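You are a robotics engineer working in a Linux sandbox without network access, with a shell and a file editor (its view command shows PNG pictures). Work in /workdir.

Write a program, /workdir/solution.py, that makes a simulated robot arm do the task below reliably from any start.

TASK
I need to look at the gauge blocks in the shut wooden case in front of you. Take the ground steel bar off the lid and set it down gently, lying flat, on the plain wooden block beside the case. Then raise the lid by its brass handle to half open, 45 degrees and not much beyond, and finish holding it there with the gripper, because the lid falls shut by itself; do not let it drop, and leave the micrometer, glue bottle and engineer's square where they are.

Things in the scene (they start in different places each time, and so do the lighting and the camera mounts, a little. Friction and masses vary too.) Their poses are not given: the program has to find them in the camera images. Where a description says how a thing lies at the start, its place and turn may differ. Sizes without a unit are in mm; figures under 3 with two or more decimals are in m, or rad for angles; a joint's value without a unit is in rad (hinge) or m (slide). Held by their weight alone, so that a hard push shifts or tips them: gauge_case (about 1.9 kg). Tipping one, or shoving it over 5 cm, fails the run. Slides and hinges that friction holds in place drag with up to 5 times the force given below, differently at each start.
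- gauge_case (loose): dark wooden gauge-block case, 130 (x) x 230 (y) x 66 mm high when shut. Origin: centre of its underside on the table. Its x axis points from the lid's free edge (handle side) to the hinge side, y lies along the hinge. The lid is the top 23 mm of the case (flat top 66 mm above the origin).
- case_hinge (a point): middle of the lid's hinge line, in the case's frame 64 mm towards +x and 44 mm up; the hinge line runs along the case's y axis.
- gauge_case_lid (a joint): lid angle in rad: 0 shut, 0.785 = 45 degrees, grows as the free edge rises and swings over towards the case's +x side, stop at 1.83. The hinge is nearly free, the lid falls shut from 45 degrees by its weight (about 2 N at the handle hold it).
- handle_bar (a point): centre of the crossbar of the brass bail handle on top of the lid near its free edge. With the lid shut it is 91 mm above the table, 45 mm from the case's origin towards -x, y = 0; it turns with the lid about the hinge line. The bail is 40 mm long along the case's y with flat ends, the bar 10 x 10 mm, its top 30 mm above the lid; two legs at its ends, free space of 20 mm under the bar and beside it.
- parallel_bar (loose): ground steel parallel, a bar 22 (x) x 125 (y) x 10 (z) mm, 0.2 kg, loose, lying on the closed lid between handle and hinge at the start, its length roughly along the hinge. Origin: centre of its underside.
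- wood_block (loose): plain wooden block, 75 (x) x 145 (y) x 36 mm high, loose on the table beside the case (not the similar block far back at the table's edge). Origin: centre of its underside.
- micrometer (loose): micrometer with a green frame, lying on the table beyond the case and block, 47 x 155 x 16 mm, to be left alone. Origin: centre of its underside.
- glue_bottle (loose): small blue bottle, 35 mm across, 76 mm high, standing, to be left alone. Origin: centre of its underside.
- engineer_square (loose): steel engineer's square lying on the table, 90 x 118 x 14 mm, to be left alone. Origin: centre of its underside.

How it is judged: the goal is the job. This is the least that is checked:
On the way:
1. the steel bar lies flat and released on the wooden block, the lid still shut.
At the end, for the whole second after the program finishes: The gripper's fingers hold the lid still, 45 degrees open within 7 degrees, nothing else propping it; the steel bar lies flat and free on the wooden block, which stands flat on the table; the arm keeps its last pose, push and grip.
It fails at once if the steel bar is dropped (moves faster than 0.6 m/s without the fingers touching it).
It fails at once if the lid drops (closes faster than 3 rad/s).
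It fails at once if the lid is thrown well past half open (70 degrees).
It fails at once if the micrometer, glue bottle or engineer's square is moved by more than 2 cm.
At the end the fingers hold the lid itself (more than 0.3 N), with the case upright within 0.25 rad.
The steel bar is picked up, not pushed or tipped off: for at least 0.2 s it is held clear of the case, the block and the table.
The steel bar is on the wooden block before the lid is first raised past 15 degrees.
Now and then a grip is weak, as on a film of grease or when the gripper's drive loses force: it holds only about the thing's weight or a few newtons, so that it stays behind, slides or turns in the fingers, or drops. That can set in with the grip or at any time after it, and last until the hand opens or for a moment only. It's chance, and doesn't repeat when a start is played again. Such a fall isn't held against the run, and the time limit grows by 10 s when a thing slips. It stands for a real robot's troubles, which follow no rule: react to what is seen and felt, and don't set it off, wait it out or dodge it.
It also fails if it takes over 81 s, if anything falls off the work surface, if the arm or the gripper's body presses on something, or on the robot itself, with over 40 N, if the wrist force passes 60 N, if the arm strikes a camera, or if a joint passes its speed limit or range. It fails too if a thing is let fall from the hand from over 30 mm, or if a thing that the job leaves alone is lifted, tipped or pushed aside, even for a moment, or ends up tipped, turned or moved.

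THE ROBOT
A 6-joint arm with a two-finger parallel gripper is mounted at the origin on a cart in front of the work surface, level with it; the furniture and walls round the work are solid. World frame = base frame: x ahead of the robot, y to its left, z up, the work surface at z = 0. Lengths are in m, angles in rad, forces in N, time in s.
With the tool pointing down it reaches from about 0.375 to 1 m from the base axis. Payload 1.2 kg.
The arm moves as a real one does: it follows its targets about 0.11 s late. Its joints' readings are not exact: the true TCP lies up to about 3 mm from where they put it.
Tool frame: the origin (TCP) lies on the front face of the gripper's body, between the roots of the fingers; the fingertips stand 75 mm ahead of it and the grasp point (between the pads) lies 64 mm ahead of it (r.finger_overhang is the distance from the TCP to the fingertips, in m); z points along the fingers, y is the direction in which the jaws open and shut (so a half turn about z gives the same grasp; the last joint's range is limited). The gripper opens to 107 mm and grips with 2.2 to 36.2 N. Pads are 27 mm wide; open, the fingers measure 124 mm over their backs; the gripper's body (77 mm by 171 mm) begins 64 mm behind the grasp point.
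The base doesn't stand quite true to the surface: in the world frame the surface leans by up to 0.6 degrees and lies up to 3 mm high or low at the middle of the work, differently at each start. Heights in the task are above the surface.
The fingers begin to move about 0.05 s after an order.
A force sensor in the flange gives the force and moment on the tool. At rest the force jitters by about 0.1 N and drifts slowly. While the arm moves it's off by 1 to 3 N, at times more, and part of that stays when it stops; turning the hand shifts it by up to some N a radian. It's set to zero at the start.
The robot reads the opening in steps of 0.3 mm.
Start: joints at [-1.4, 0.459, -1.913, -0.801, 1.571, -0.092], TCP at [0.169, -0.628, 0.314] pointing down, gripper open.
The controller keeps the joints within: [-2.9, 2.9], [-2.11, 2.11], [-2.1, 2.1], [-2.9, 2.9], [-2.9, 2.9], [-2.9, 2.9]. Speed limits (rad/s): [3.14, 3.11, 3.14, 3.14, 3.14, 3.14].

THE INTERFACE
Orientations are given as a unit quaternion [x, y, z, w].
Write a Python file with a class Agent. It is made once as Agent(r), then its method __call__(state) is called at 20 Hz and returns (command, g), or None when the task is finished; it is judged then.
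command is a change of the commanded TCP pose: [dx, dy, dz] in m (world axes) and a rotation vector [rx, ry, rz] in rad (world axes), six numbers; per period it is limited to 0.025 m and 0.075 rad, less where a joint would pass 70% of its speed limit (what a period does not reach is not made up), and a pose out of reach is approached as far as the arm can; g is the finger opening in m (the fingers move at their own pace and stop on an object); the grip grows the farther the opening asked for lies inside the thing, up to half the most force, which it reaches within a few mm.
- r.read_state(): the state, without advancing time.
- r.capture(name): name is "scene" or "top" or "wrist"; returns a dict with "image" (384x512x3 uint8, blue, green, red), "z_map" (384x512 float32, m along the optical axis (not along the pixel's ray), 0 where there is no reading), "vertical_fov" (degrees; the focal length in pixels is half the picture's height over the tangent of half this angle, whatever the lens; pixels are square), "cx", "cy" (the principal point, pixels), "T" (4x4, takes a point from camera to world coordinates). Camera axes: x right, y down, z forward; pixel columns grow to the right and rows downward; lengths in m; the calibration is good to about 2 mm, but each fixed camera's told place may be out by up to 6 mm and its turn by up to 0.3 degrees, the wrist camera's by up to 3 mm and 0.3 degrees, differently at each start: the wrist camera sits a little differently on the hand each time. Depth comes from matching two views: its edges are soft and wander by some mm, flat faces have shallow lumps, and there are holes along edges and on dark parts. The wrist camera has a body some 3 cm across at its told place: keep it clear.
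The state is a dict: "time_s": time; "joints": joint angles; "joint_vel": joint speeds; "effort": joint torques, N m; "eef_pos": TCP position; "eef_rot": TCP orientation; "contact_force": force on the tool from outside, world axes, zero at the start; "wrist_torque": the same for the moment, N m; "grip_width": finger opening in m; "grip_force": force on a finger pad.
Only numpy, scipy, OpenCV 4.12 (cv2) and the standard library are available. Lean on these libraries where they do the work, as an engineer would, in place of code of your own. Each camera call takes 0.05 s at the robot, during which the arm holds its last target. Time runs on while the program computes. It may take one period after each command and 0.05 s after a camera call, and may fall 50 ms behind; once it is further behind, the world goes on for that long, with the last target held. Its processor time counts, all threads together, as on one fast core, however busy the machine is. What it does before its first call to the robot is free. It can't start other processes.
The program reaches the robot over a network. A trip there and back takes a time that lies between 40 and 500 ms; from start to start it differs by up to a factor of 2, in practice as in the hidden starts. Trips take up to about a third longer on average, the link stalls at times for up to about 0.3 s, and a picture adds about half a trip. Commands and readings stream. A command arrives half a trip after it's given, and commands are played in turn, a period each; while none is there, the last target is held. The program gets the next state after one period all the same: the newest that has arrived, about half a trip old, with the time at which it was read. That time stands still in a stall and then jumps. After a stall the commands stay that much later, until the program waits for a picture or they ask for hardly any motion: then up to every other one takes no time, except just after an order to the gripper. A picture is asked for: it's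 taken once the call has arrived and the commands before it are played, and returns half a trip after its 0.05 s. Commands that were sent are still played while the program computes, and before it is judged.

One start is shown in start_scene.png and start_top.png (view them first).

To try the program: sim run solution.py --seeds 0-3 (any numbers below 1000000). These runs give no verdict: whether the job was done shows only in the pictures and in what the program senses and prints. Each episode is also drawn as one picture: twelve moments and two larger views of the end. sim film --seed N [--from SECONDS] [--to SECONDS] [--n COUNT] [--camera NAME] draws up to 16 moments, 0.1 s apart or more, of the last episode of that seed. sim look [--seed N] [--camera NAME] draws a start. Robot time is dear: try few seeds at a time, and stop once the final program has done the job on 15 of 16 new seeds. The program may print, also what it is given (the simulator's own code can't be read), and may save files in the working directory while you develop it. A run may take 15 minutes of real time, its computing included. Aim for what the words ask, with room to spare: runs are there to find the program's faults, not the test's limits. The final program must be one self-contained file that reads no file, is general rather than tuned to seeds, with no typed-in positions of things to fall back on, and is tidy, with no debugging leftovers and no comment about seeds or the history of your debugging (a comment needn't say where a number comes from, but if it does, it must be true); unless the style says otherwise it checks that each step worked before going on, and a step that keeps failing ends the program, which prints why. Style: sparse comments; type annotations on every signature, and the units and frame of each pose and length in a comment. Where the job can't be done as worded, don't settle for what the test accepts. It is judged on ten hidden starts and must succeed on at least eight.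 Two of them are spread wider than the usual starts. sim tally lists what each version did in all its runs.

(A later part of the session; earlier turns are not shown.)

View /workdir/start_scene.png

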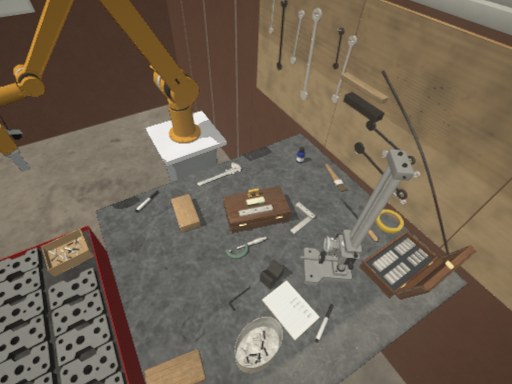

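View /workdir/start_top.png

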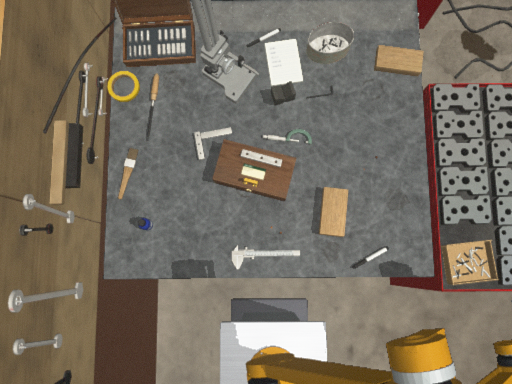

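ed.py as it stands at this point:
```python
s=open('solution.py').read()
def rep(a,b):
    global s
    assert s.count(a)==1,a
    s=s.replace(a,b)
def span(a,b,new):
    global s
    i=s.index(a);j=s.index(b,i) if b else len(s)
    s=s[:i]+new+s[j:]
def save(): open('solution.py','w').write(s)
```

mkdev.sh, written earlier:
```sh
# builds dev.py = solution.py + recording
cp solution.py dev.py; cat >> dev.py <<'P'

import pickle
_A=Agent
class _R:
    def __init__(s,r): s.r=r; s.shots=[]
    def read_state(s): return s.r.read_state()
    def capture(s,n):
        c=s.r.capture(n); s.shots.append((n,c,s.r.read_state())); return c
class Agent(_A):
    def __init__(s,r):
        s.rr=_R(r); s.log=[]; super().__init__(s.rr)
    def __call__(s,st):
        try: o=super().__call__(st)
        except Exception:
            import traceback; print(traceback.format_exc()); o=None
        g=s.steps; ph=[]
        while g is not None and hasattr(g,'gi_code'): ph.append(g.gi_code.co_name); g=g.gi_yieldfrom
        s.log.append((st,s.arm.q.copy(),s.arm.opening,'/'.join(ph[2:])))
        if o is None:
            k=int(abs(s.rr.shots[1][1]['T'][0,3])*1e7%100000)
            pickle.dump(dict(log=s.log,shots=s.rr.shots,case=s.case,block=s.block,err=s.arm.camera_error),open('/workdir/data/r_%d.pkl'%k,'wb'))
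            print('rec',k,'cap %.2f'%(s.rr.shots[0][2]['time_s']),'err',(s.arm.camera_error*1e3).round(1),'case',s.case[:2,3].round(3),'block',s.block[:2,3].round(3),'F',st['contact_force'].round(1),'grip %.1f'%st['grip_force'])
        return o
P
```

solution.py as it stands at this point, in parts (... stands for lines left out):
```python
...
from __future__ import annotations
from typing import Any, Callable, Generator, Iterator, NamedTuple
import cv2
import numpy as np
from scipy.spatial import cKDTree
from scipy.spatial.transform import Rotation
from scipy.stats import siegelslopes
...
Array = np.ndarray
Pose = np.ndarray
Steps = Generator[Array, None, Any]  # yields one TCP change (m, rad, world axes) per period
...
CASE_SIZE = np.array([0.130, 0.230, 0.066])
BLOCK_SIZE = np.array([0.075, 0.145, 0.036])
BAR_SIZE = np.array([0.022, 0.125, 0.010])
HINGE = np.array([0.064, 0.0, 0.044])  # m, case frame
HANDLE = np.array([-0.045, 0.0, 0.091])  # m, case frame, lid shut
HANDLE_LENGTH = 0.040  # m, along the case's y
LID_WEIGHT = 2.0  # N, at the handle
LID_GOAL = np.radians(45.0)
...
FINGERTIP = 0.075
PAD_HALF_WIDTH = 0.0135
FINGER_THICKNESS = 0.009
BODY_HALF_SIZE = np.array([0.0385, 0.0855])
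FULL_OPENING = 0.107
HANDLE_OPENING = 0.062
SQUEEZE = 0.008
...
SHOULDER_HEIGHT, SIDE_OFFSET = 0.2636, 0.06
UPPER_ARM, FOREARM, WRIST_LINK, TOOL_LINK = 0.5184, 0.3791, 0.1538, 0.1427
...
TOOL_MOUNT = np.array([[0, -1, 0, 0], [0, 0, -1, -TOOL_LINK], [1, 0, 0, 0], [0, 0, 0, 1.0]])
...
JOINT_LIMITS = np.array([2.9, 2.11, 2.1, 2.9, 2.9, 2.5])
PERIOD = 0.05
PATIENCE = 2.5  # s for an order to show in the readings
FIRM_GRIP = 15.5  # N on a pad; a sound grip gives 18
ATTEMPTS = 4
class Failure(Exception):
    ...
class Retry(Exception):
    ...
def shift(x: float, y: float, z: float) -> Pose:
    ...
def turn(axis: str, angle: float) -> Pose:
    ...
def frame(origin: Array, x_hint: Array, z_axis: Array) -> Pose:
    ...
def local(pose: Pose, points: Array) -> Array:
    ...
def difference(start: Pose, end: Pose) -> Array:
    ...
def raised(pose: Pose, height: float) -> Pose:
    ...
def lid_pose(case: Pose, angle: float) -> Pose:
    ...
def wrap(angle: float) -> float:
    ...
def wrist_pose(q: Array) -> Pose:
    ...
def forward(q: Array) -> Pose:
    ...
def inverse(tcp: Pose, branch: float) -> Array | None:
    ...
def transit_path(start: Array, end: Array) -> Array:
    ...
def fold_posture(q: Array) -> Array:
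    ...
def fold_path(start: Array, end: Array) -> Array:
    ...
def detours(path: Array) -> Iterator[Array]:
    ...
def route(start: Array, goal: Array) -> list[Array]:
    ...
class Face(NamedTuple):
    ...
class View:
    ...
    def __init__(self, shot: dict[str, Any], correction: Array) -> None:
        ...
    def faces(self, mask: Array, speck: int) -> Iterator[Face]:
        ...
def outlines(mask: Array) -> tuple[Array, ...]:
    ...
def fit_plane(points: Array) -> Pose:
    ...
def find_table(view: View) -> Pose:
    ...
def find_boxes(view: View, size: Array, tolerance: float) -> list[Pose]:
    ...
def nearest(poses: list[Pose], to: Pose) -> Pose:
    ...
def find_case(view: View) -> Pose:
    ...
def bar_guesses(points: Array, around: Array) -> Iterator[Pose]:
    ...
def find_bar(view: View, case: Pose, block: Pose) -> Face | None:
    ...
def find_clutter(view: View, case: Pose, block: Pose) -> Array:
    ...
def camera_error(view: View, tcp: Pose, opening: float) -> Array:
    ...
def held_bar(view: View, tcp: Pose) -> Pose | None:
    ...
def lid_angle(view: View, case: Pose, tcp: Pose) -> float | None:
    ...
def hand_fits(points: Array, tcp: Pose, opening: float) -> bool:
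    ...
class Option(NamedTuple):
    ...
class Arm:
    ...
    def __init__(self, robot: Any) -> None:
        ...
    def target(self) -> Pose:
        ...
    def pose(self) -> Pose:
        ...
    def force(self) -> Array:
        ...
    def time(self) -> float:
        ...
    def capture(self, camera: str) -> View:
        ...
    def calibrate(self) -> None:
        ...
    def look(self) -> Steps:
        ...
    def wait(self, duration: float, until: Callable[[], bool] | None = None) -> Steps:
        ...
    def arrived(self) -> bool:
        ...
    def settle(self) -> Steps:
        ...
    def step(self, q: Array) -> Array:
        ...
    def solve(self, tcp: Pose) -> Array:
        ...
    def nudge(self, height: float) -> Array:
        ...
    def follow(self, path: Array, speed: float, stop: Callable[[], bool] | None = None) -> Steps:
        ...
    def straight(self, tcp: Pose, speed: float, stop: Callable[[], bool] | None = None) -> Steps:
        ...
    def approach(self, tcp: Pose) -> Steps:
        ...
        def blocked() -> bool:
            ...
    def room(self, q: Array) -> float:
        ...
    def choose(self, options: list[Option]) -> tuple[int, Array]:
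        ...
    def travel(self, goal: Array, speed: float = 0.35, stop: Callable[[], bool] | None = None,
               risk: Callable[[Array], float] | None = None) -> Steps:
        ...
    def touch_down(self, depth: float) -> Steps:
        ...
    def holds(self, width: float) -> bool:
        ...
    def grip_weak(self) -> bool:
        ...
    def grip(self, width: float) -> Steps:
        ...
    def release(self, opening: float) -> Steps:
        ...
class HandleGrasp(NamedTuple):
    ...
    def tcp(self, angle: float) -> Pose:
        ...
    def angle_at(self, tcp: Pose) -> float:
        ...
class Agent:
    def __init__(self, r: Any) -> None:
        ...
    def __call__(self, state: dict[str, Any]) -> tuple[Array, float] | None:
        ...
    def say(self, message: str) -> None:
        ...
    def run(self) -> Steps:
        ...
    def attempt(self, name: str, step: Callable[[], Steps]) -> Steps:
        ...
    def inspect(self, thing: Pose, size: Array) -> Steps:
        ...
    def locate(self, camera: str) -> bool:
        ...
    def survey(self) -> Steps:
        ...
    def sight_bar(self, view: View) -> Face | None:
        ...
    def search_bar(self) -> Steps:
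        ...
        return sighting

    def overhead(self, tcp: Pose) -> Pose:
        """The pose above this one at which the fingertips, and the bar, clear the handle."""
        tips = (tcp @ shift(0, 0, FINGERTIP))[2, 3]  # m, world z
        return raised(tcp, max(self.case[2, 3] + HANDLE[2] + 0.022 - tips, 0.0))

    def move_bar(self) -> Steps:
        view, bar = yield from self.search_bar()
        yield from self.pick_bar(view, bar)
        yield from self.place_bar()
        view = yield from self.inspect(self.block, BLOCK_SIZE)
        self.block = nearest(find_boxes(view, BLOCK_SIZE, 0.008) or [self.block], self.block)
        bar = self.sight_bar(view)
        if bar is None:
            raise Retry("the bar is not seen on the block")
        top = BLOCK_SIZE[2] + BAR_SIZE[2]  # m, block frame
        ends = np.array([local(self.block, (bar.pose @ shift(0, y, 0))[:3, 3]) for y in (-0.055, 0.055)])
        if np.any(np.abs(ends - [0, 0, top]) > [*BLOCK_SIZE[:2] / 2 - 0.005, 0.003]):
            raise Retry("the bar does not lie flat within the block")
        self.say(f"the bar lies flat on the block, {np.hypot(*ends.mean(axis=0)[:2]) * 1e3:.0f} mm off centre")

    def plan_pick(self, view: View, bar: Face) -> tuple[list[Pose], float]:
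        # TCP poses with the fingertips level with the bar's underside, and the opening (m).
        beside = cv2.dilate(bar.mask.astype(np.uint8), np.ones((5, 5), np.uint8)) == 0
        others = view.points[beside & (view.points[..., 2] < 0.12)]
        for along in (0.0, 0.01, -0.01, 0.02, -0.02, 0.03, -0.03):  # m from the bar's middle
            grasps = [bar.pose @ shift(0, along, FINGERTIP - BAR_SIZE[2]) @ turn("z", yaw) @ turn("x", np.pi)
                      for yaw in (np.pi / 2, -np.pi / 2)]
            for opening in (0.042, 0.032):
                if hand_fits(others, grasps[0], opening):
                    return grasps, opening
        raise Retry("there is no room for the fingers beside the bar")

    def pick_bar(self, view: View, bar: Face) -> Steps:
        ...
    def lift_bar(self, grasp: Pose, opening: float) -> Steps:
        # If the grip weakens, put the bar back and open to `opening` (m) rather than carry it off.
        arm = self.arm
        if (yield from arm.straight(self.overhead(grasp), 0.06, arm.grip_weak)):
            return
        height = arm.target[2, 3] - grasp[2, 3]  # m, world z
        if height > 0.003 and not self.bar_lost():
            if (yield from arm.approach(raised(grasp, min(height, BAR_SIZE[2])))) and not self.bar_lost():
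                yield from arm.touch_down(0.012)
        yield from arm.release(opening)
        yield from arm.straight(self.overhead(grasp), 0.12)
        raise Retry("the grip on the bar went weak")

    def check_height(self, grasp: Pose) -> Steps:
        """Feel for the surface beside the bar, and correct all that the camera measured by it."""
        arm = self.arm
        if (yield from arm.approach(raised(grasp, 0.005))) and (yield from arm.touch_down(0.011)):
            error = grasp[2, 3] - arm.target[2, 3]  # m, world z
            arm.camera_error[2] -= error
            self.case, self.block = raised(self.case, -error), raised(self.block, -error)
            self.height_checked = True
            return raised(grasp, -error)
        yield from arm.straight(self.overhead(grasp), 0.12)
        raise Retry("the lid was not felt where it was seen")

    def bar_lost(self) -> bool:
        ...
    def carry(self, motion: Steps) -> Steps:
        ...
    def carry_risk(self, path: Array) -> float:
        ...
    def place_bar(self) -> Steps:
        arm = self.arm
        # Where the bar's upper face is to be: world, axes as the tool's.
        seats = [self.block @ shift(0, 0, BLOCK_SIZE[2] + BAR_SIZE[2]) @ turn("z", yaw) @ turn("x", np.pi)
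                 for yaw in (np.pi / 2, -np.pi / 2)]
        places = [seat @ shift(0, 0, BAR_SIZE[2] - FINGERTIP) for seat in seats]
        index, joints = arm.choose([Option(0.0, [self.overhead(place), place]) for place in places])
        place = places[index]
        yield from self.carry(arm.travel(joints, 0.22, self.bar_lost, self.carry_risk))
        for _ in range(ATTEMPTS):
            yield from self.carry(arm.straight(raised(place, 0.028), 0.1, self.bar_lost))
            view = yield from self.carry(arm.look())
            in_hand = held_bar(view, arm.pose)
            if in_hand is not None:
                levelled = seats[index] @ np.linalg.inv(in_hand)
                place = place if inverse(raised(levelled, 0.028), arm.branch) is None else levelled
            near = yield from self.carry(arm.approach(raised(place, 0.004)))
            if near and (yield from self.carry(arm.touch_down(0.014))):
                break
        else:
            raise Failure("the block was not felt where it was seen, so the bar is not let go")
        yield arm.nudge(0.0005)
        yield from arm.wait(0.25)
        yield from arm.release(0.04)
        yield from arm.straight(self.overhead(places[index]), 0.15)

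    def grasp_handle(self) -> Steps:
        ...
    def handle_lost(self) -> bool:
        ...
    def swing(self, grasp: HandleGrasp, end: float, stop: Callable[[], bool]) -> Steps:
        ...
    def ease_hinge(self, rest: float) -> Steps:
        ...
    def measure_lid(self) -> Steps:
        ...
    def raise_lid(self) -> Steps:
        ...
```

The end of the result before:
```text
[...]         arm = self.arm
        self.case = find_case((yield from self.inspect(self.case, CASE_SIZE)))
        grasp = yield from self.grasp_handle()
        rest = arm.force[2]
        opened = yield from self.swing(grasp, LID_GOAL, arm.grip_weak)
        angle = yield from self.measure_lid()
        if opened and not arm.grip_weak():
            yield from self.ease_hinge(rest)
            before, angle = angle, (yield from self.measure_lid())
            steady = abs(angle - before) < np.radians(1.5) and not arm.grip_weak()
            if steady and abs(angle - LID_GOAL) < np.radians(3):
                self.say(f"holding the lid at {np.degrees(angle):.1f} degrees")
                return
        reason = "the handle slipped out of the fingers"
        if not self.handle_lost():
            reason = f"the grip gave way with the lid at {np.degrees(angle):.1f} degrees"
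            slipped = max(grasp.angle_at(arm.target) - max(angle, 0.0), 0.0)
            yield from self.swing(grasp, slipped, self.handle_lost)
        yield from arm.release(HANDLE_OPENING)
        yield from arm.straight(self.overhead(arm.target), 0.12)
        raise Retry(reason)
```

```bash
cd /workdir; python3 - <<'E'
from ed import *
span("    def move_bar(","    def plan_pick",'''    def lies_on_block(self, bar: Face) -> bool:
        # ends, top, slack: m, block frame.
        ends = np.array([local(self.block, (bar.pose @ shift(0, y, 0))[:3, 3]) for y in (-0.06, 0.06)])
        top = [0, 0, BLOCK_SIZE[2] + BAR_SIZE[2]]
        slack = [(BLOCK_SIZE[0] - BAR_SIZE[0]) / 2, BLOCK_SIZE[1] / 2, 0.003]
        return bool(np.all(np.abs(ends - top) < slack))

    def move_bar(self) -> Steps:
        view, bar = yield from self.search_bar()
        if not self.lies_on_block(bar):
            yield from self.pick_bar(view, bar)
            yield from self.place_bar()
            view = yield from self.inspect(self.block, BLOCK_SIZE)
            self.block = nearest(find_boxes(view, BLOCK_SIZE, 0.008) or [self.block], self.block)
            bar = self.sight_bar(view)
            if bar is None or not self.lies_on_block(bar):
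                raise Retry("the bar is not seen lying flat within the block")
        self.say("the bar lies flat on the block")

''')
rep("min(height, BAR_SIZE[2])","min(height, 0.012)")
rep("arm.touch_down(0.012)","arm.touch_down(0.014)")
rep("raised(grasp, 0.005))) and (yield from arm.touch_down(0.011))","raised(grasp, 0.0055))) and (yield from arm.touch_down(0.012))")
rep("[1, 0.3]","[1, 0.15]")
rep("        # Where the bar's upper face is to be: world, axes as the tool's.","        # Where the bar's upper face is to be: m, world, axes as the tool's.")
rep("    def lies_on_block","    def lies_on_block")
save()
E
python3 -m pyflakes solution.py 2>&1 | head; sim run solution.py --seeds 1000-1005
```

```text
seed 1000: ran (37.86 s, 0.52 s of it while the program computed)
  peaks (forces smoothed over 0.04 s; joint_speed as a share of its limit): {'wrist_N': 8.53, 'joint_speed': 0.46}
  printed:
    [26.2 s] the bar lies flat on the block
    [36.5 s] holding the lid at 45.1 degrees
seed 1001: ran (42.35 s, 0.45 s of it while the program computed)
  peaks (forces smoothed over 0.04 s; joint_speed as a share of its limit): {'wrist_N': 10.35, 'joint_speed': 0.46}
  printed:
    [28.4 s] the bar lies flat on the block
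    [40.9 s] holding the lid at 45.2 degrees
seed 1002: ran (42.2 s, 0.55 s of it while the program computed)
  peaks (forces smoothed over 0.04 s; joint_speed as a share of its limit): {'wrist_N': 6.95, 'joint_speed': 0.47}
  printed:
    [31.0 s] the bar lies flat on the block
    [40.8 s] holding the lid at 45.1 degrees
seed 1003: ran (40.97 s, 0.4 s of it while the program computed)
  peaks (forces smoothed over 0.04 s; joint_speed as a share of its limit): {'wrist_N': 7.44, 'joint_speed': 0.45}
  printed:
    [29.1 s] the bar lies flat on the block
    [39.6 s] holding the lid at 44.5 degrees
seed 1004: ran (44.07 s, 0.38 s of it while the program computed)
  peaks (forces smoothed over 0.04 s; joint_speed as a share of its limit): {'wrist_N': 8.62, 'joint_speed': 0.46}
  printed:
    [32.2 s] the bar lies flat on the block
    [42.6 s] holding the lid at 45.3 degrees
seed 1005: ran (44.99 s, 0.53 s of it while the program computed)
  peaks (forces smoothed over 0.04 s; joint_speed as a share of its limit): {'wrist_N': 7.14, 'joint_speed': 0.47}
  printed:
    [31.9 s] the bar lies flat on the block
    [43.5 s] holding the lid at 44.9 degrees
seed 1000 drawn, picture: /workdir/pics/film_26_1000.png
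seed 1001 drawn, picture: /workdir/pics/film_26_1001.png
seed 1002 drawn, picture: /workdir/pics/film_26_1002.png
seed 1003 drawn, picture: /workdir/pics/film_26_1003.png
seed 1004 drawn, picture: /workdir/pics/film_26_1004.png
seed 1005 drawn, picture: /workdir/pics/film_26_1005.png
6 run
```

```bash
cd /workdir; sim run solution.py --seeds 1006-1010 | grep -v drawn
```

```text
seed 1006: ran (42.88 s, 0.53 s of it while the program computed)
  peaks (forces smoothed over 0.04 s; joint_speed as a share of its limit): {'wrist_N': 7.07, 'joint_speed': 0.46}
  printed:
    [30.6 s] the bar lies flat on the block
    [41.5 s] holding the lid at 45.1 degrees
seed 1007: ran (36.26 s, 0.53 s of it while the program computed)
  peaks (forces smoothed over 0.04 s; joint_speed as a share of its limit): {'wrist_N': 9.14, 'joint_speed': 0.42}
  printed:
    [25.7 s] the bar lies flat on the block
    [34.9 s] holding the lid at 45.3 degrees
seed 1008: ran (41.41 s, 0.5 s of it while the program computed)
  peaks (forces smoothed over 0.04 s; joint_speed as a share of its limit): {'wrist_N': 8.47, 'joint_speed': 0.46}
  printed:
    [30.0 s] the bar lies flat on the block
    [40.0 s] holding the lid at 44.9 degrees
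seed 1009: ran (44.29 s, 0.52 s of it while the program computed)
  peaks (forces smoothed over 0.04 s; joint_speed as a share of its limit): {'wrist_N': 9.5, 'joint_speed': 0.47}
  printed:
    [30.7 s] the bar lies flat on the block
    [42.9 s] holding the lid at 44.9 degrees
seed 1010: ran (41.48 s, 0.52 s of it while the program computed)
  peaks (forces smoothed over 0.04 s; joint_speed as a share of its limit): {'wrist_N': 6.65, 'joint_speed': 0.4}
  printed:
    [29.0 s] the bar lies flat on the block
    [40.1 s] holding the lid at 44.7 degrees
5 run
```

```bash
cd /workdir; sim run solution.py --seeds 1011-1015 | grep -v drawn; for s in $(seq 1000 1015); do sim look --seed $s --camera top; done > looks.txt; python3 - <<'E'
import cv2,numpy as np,glob
L=[l.split()[1] for l in open('looks.txt')];T=[]
for k,s in enumerate(range(1000,1016)):
    f=cv2.imread(glob.glob(f'pics/film_*_{s}.png')[0]);w=cv2.resize(f[675:,:600],(300,225))
    e=cv2.resize(f[675:,600:],(512,384),interpolation=cv2.INTER_AREA)[65:290,100:430];a=cv2.imread(L[k])[65:290,100:430].copy()
    cv2.putText(a,str(s),(5,215),0,.6,(0,255,255),2);T.append(np.hstack([a,e,w]))
for n,o in(('m.png',0),('m2.png',8)):cv2.imwrite(n,np.vstack([np.hstack(T[o+i:o+i+2]) for i in range(0,8,2)]))
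E
```

View /workdir/m.png

View /workdir/m2.png

```text
seed 1011: ran (40.09 s, 0.48 s of it while the program computed)
  peaks (forces smoothed over 0.04 s; joint_speed as a share of its limit): {'wrist_N': 8.17, 'joint_speed': 0.46}
  printed:
    [29.2 s] the bar lies flat on the block
    [38.7 s] holding the lid at 44.7 degrees
seed 1012: ran (41.3 s, 0.48 s of it while the program computed)
  peaks (forces smoothed over 0.04 s; joint_speed as a share of its limit): {'wrist_N': 8.11, 'joint_speed': 0.46}
  printed:
    [29.7 s] the bar lies flat on the block
    [39.9 s] holding the lid at 44.6 degrees
seed 1013: ran (43.58 s, 0.48 s of it while the program computed)
  peaks (forces smoothed over 0.04 s; joint_speed as a share of its limit): {'wrist_N': 8.99, 'joint_speed': 0.46}
  printed:
    [30.4 s] the bar lies flat on the block
    [42.2 s] holding the lid at 45.1 degrees
seed 1014: ran (41.87 s, 0.55 s of it while the program computed)
  peaks (forces smoothed over 0.04 s; joint_speed as a share of its limit): {'wrist_N': 7.37, 'joint_speed': 0.37}
  printed:
    [30.1 s] the bar lies flat on the block
    [40.5 s] holding the lid at 44.6 degrees
seed 1015: ran (42.78 s, 0.43 s of it while the program computed)
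  peaks (forces smoothed over 0.04 s; joint_speed as a share of its limit): {'wrist_N': 8.72, 'joint_speed': 0.45}
  printed:
    [30.9 s] the bar lies flat on the block
    [41.4 s] holding the lid at 44.6 degrees
5 run
```

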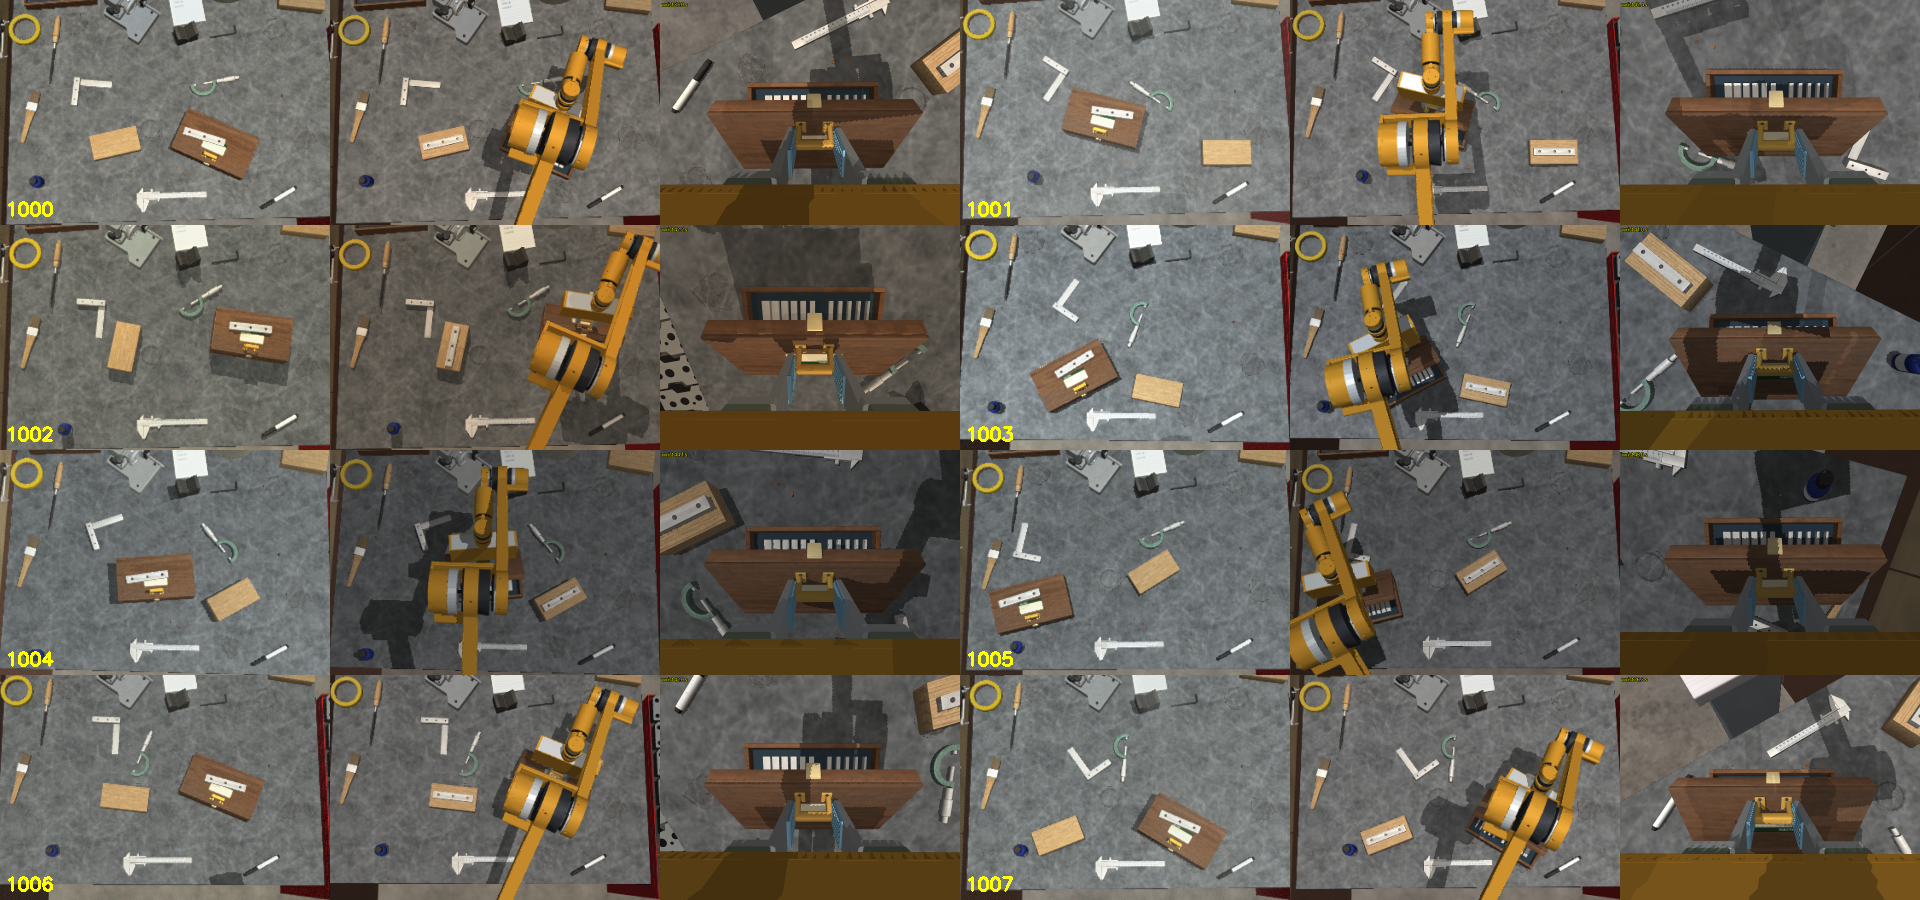

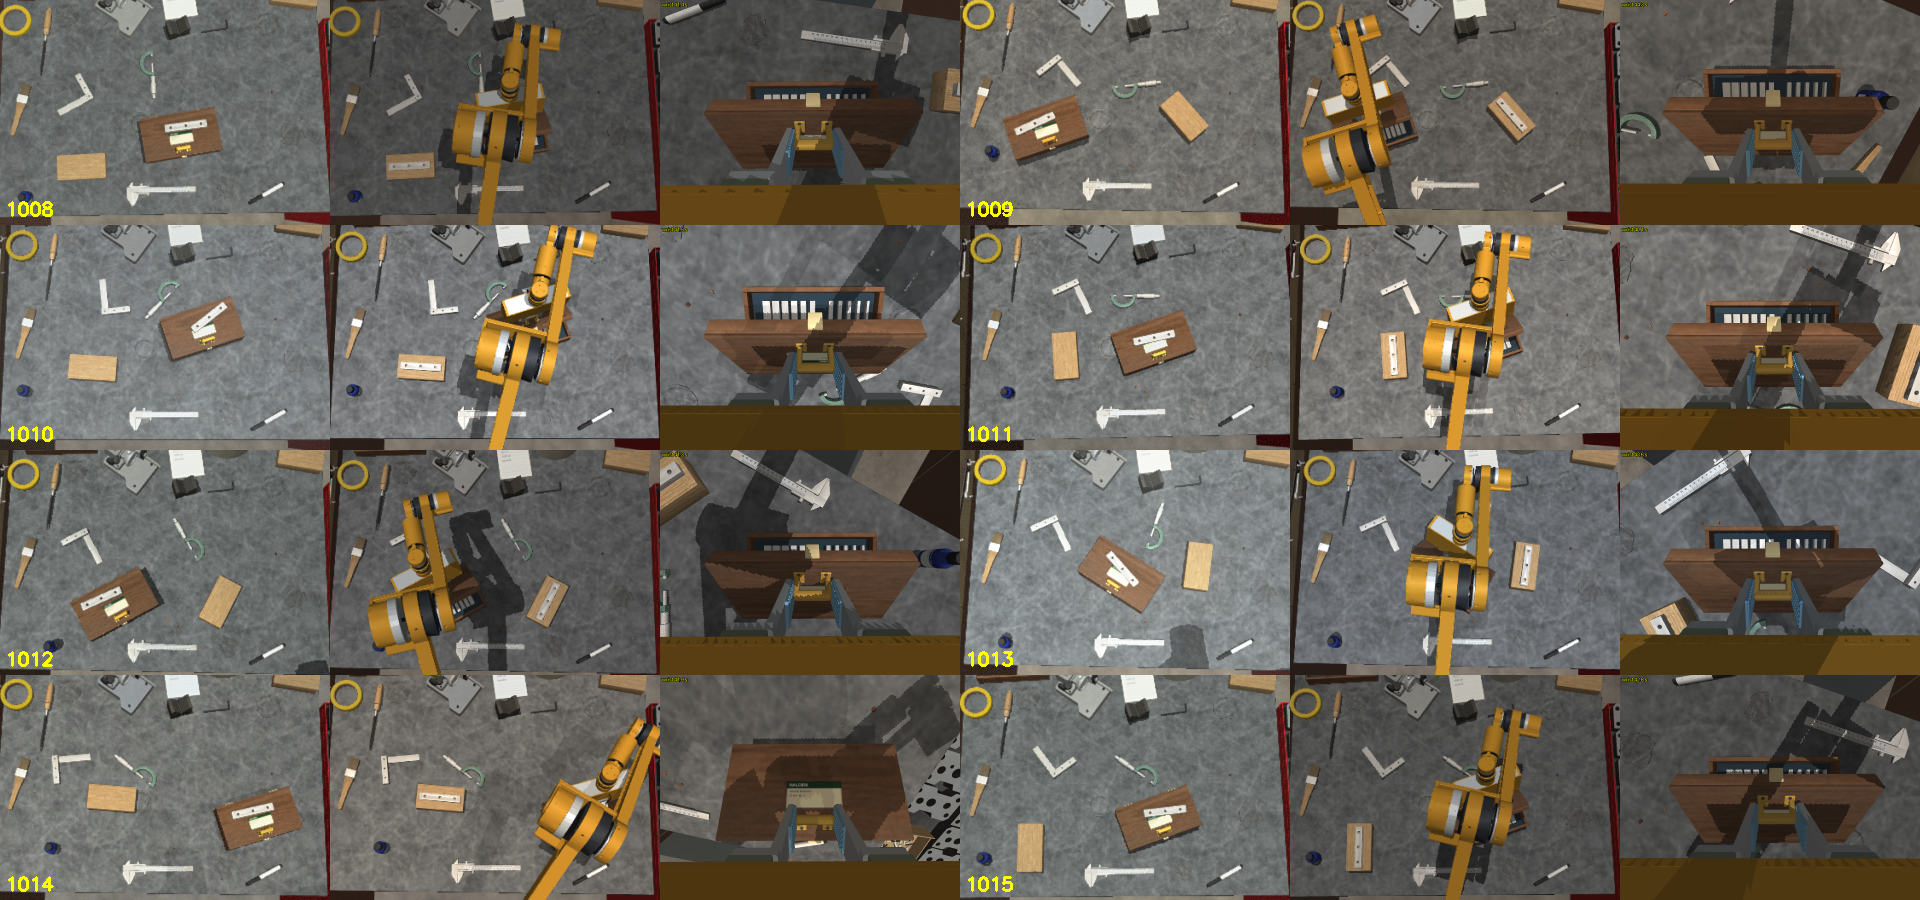

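```bash
cd /workdir; python3 - <<'E'
from solution import *
import ast
class Rb:
    def read_state(s): return dict(joints=np.zeros(6),time_s=0)
for onset in (1,12):
    a=Agent(Rb());arm=a.arm;a.case=shift(.55,0,0);g=shift(.57,0,.141)@turn('z',1.57)@turn('x',np.pi)
    arm.q=inverse(raised(g,.001),-1);arm.opening=.014;n=0;rel=None
    def upd():
        T=arm.target;p=T[:3,3].copy();f=max(.141-p[2],0)*5000;p[2]=max(p[2],.141)
        arm.state=dict(joints=arm.q,time_s=n*.05,eef_pos=p,eef_rot=Rotation.from_matrix(T[:3,:3]).as_quat(),contact_force=[0,0,f],grip_width=max(arm.opening,.022),grip_force=18 if n<onset else 10)
    upd()
    try:
        for c in a.lift_bar(g,.042):
            n+=1
            if rel is None and arm.opening>.03:rel=arm.target[2,3]-.141
            upd()
            assert n<500
    except Retry as e:print(onset,e,n*.05,'released at mm',rel*1e3)
t=ast.parse(open('solution.py').read())
print('unannotated',[f.name for f in ast.walk(t) if isinstance(f,ast.FunctionDef) and (f.returns is None or any(x.annotation is None and x.arg!='self' for x in f.args.args))])
E
sim tally; rm -rf data __pycache__ an*.py dev.py inj*.py piv.py probe*.py kin.py vis.py tl.py ed.py plantest.py mkdev.sh looks.txt m.png m2.png; ls; wc -l solution.py; grep -n -i -E 'seed|open\(|pickle' solution.py
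```

```text
1 the grip on the bar went weak 1.05 released at mm 1.8474700167901426
12 the grip on the bar went weak 5.550000000000001 released at mm 5.551115123125783e-14
unannotated []
version 1, probe0.py: 1 runs, on seeds 1; peak wrist force 0 N, highest fall 0 mm, largest shift of a thing to be left alone 0 mm
version 2, probe1.py: 3 runs, on seeds 1-3; peak wrist force 1 N, highest fall 0 mm, largest shift of a thing to be left alone 0 mm
version 3, probe2.py: 1 runs, on seeds 1; peak wrist force 8 N, highest fall 0 mm, largest shift of a thing to be left alone 0 mm
version 4, dev.py: 3 runs, on seeds 0-2; peak wrist force 9 N, highest fall 0 mm, largest shift of a thing to be left alone 0 mm
version 5, dev.py: 6 runs, on seeds 8,11-12,14,16,23; peak wrist force 11 N, highest fall 0 mm, largest shift of a thing to be left alone 0 mm
version 6, inj.py: 3 runs, on seeds 4,7,9; peak wrist force 8 N, highest fall 89 mm, largest shift of a thing to be left alone 2 mm
version 7, inj2.py: 2 runs, on seeds 4,7; peak wrist force 10 N, highest fall 76 mm, largest shift of a thing to be left alone 0 mm
version 8, piv.py: 1 runs, on seeds 28; peak wrist force 10 N, highest fall 0 mm, largest shift of a thing to be left alone 0 mm
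version 9, solution.py as it stands: 16 runs, on seeds 1000-1015; peak wrist force 10 N, highest fall 0 mm, largest shift of a thing to be left alone 0 mm
pics
solution.py
start_scene.png
start_top.png
909 solution.py
```

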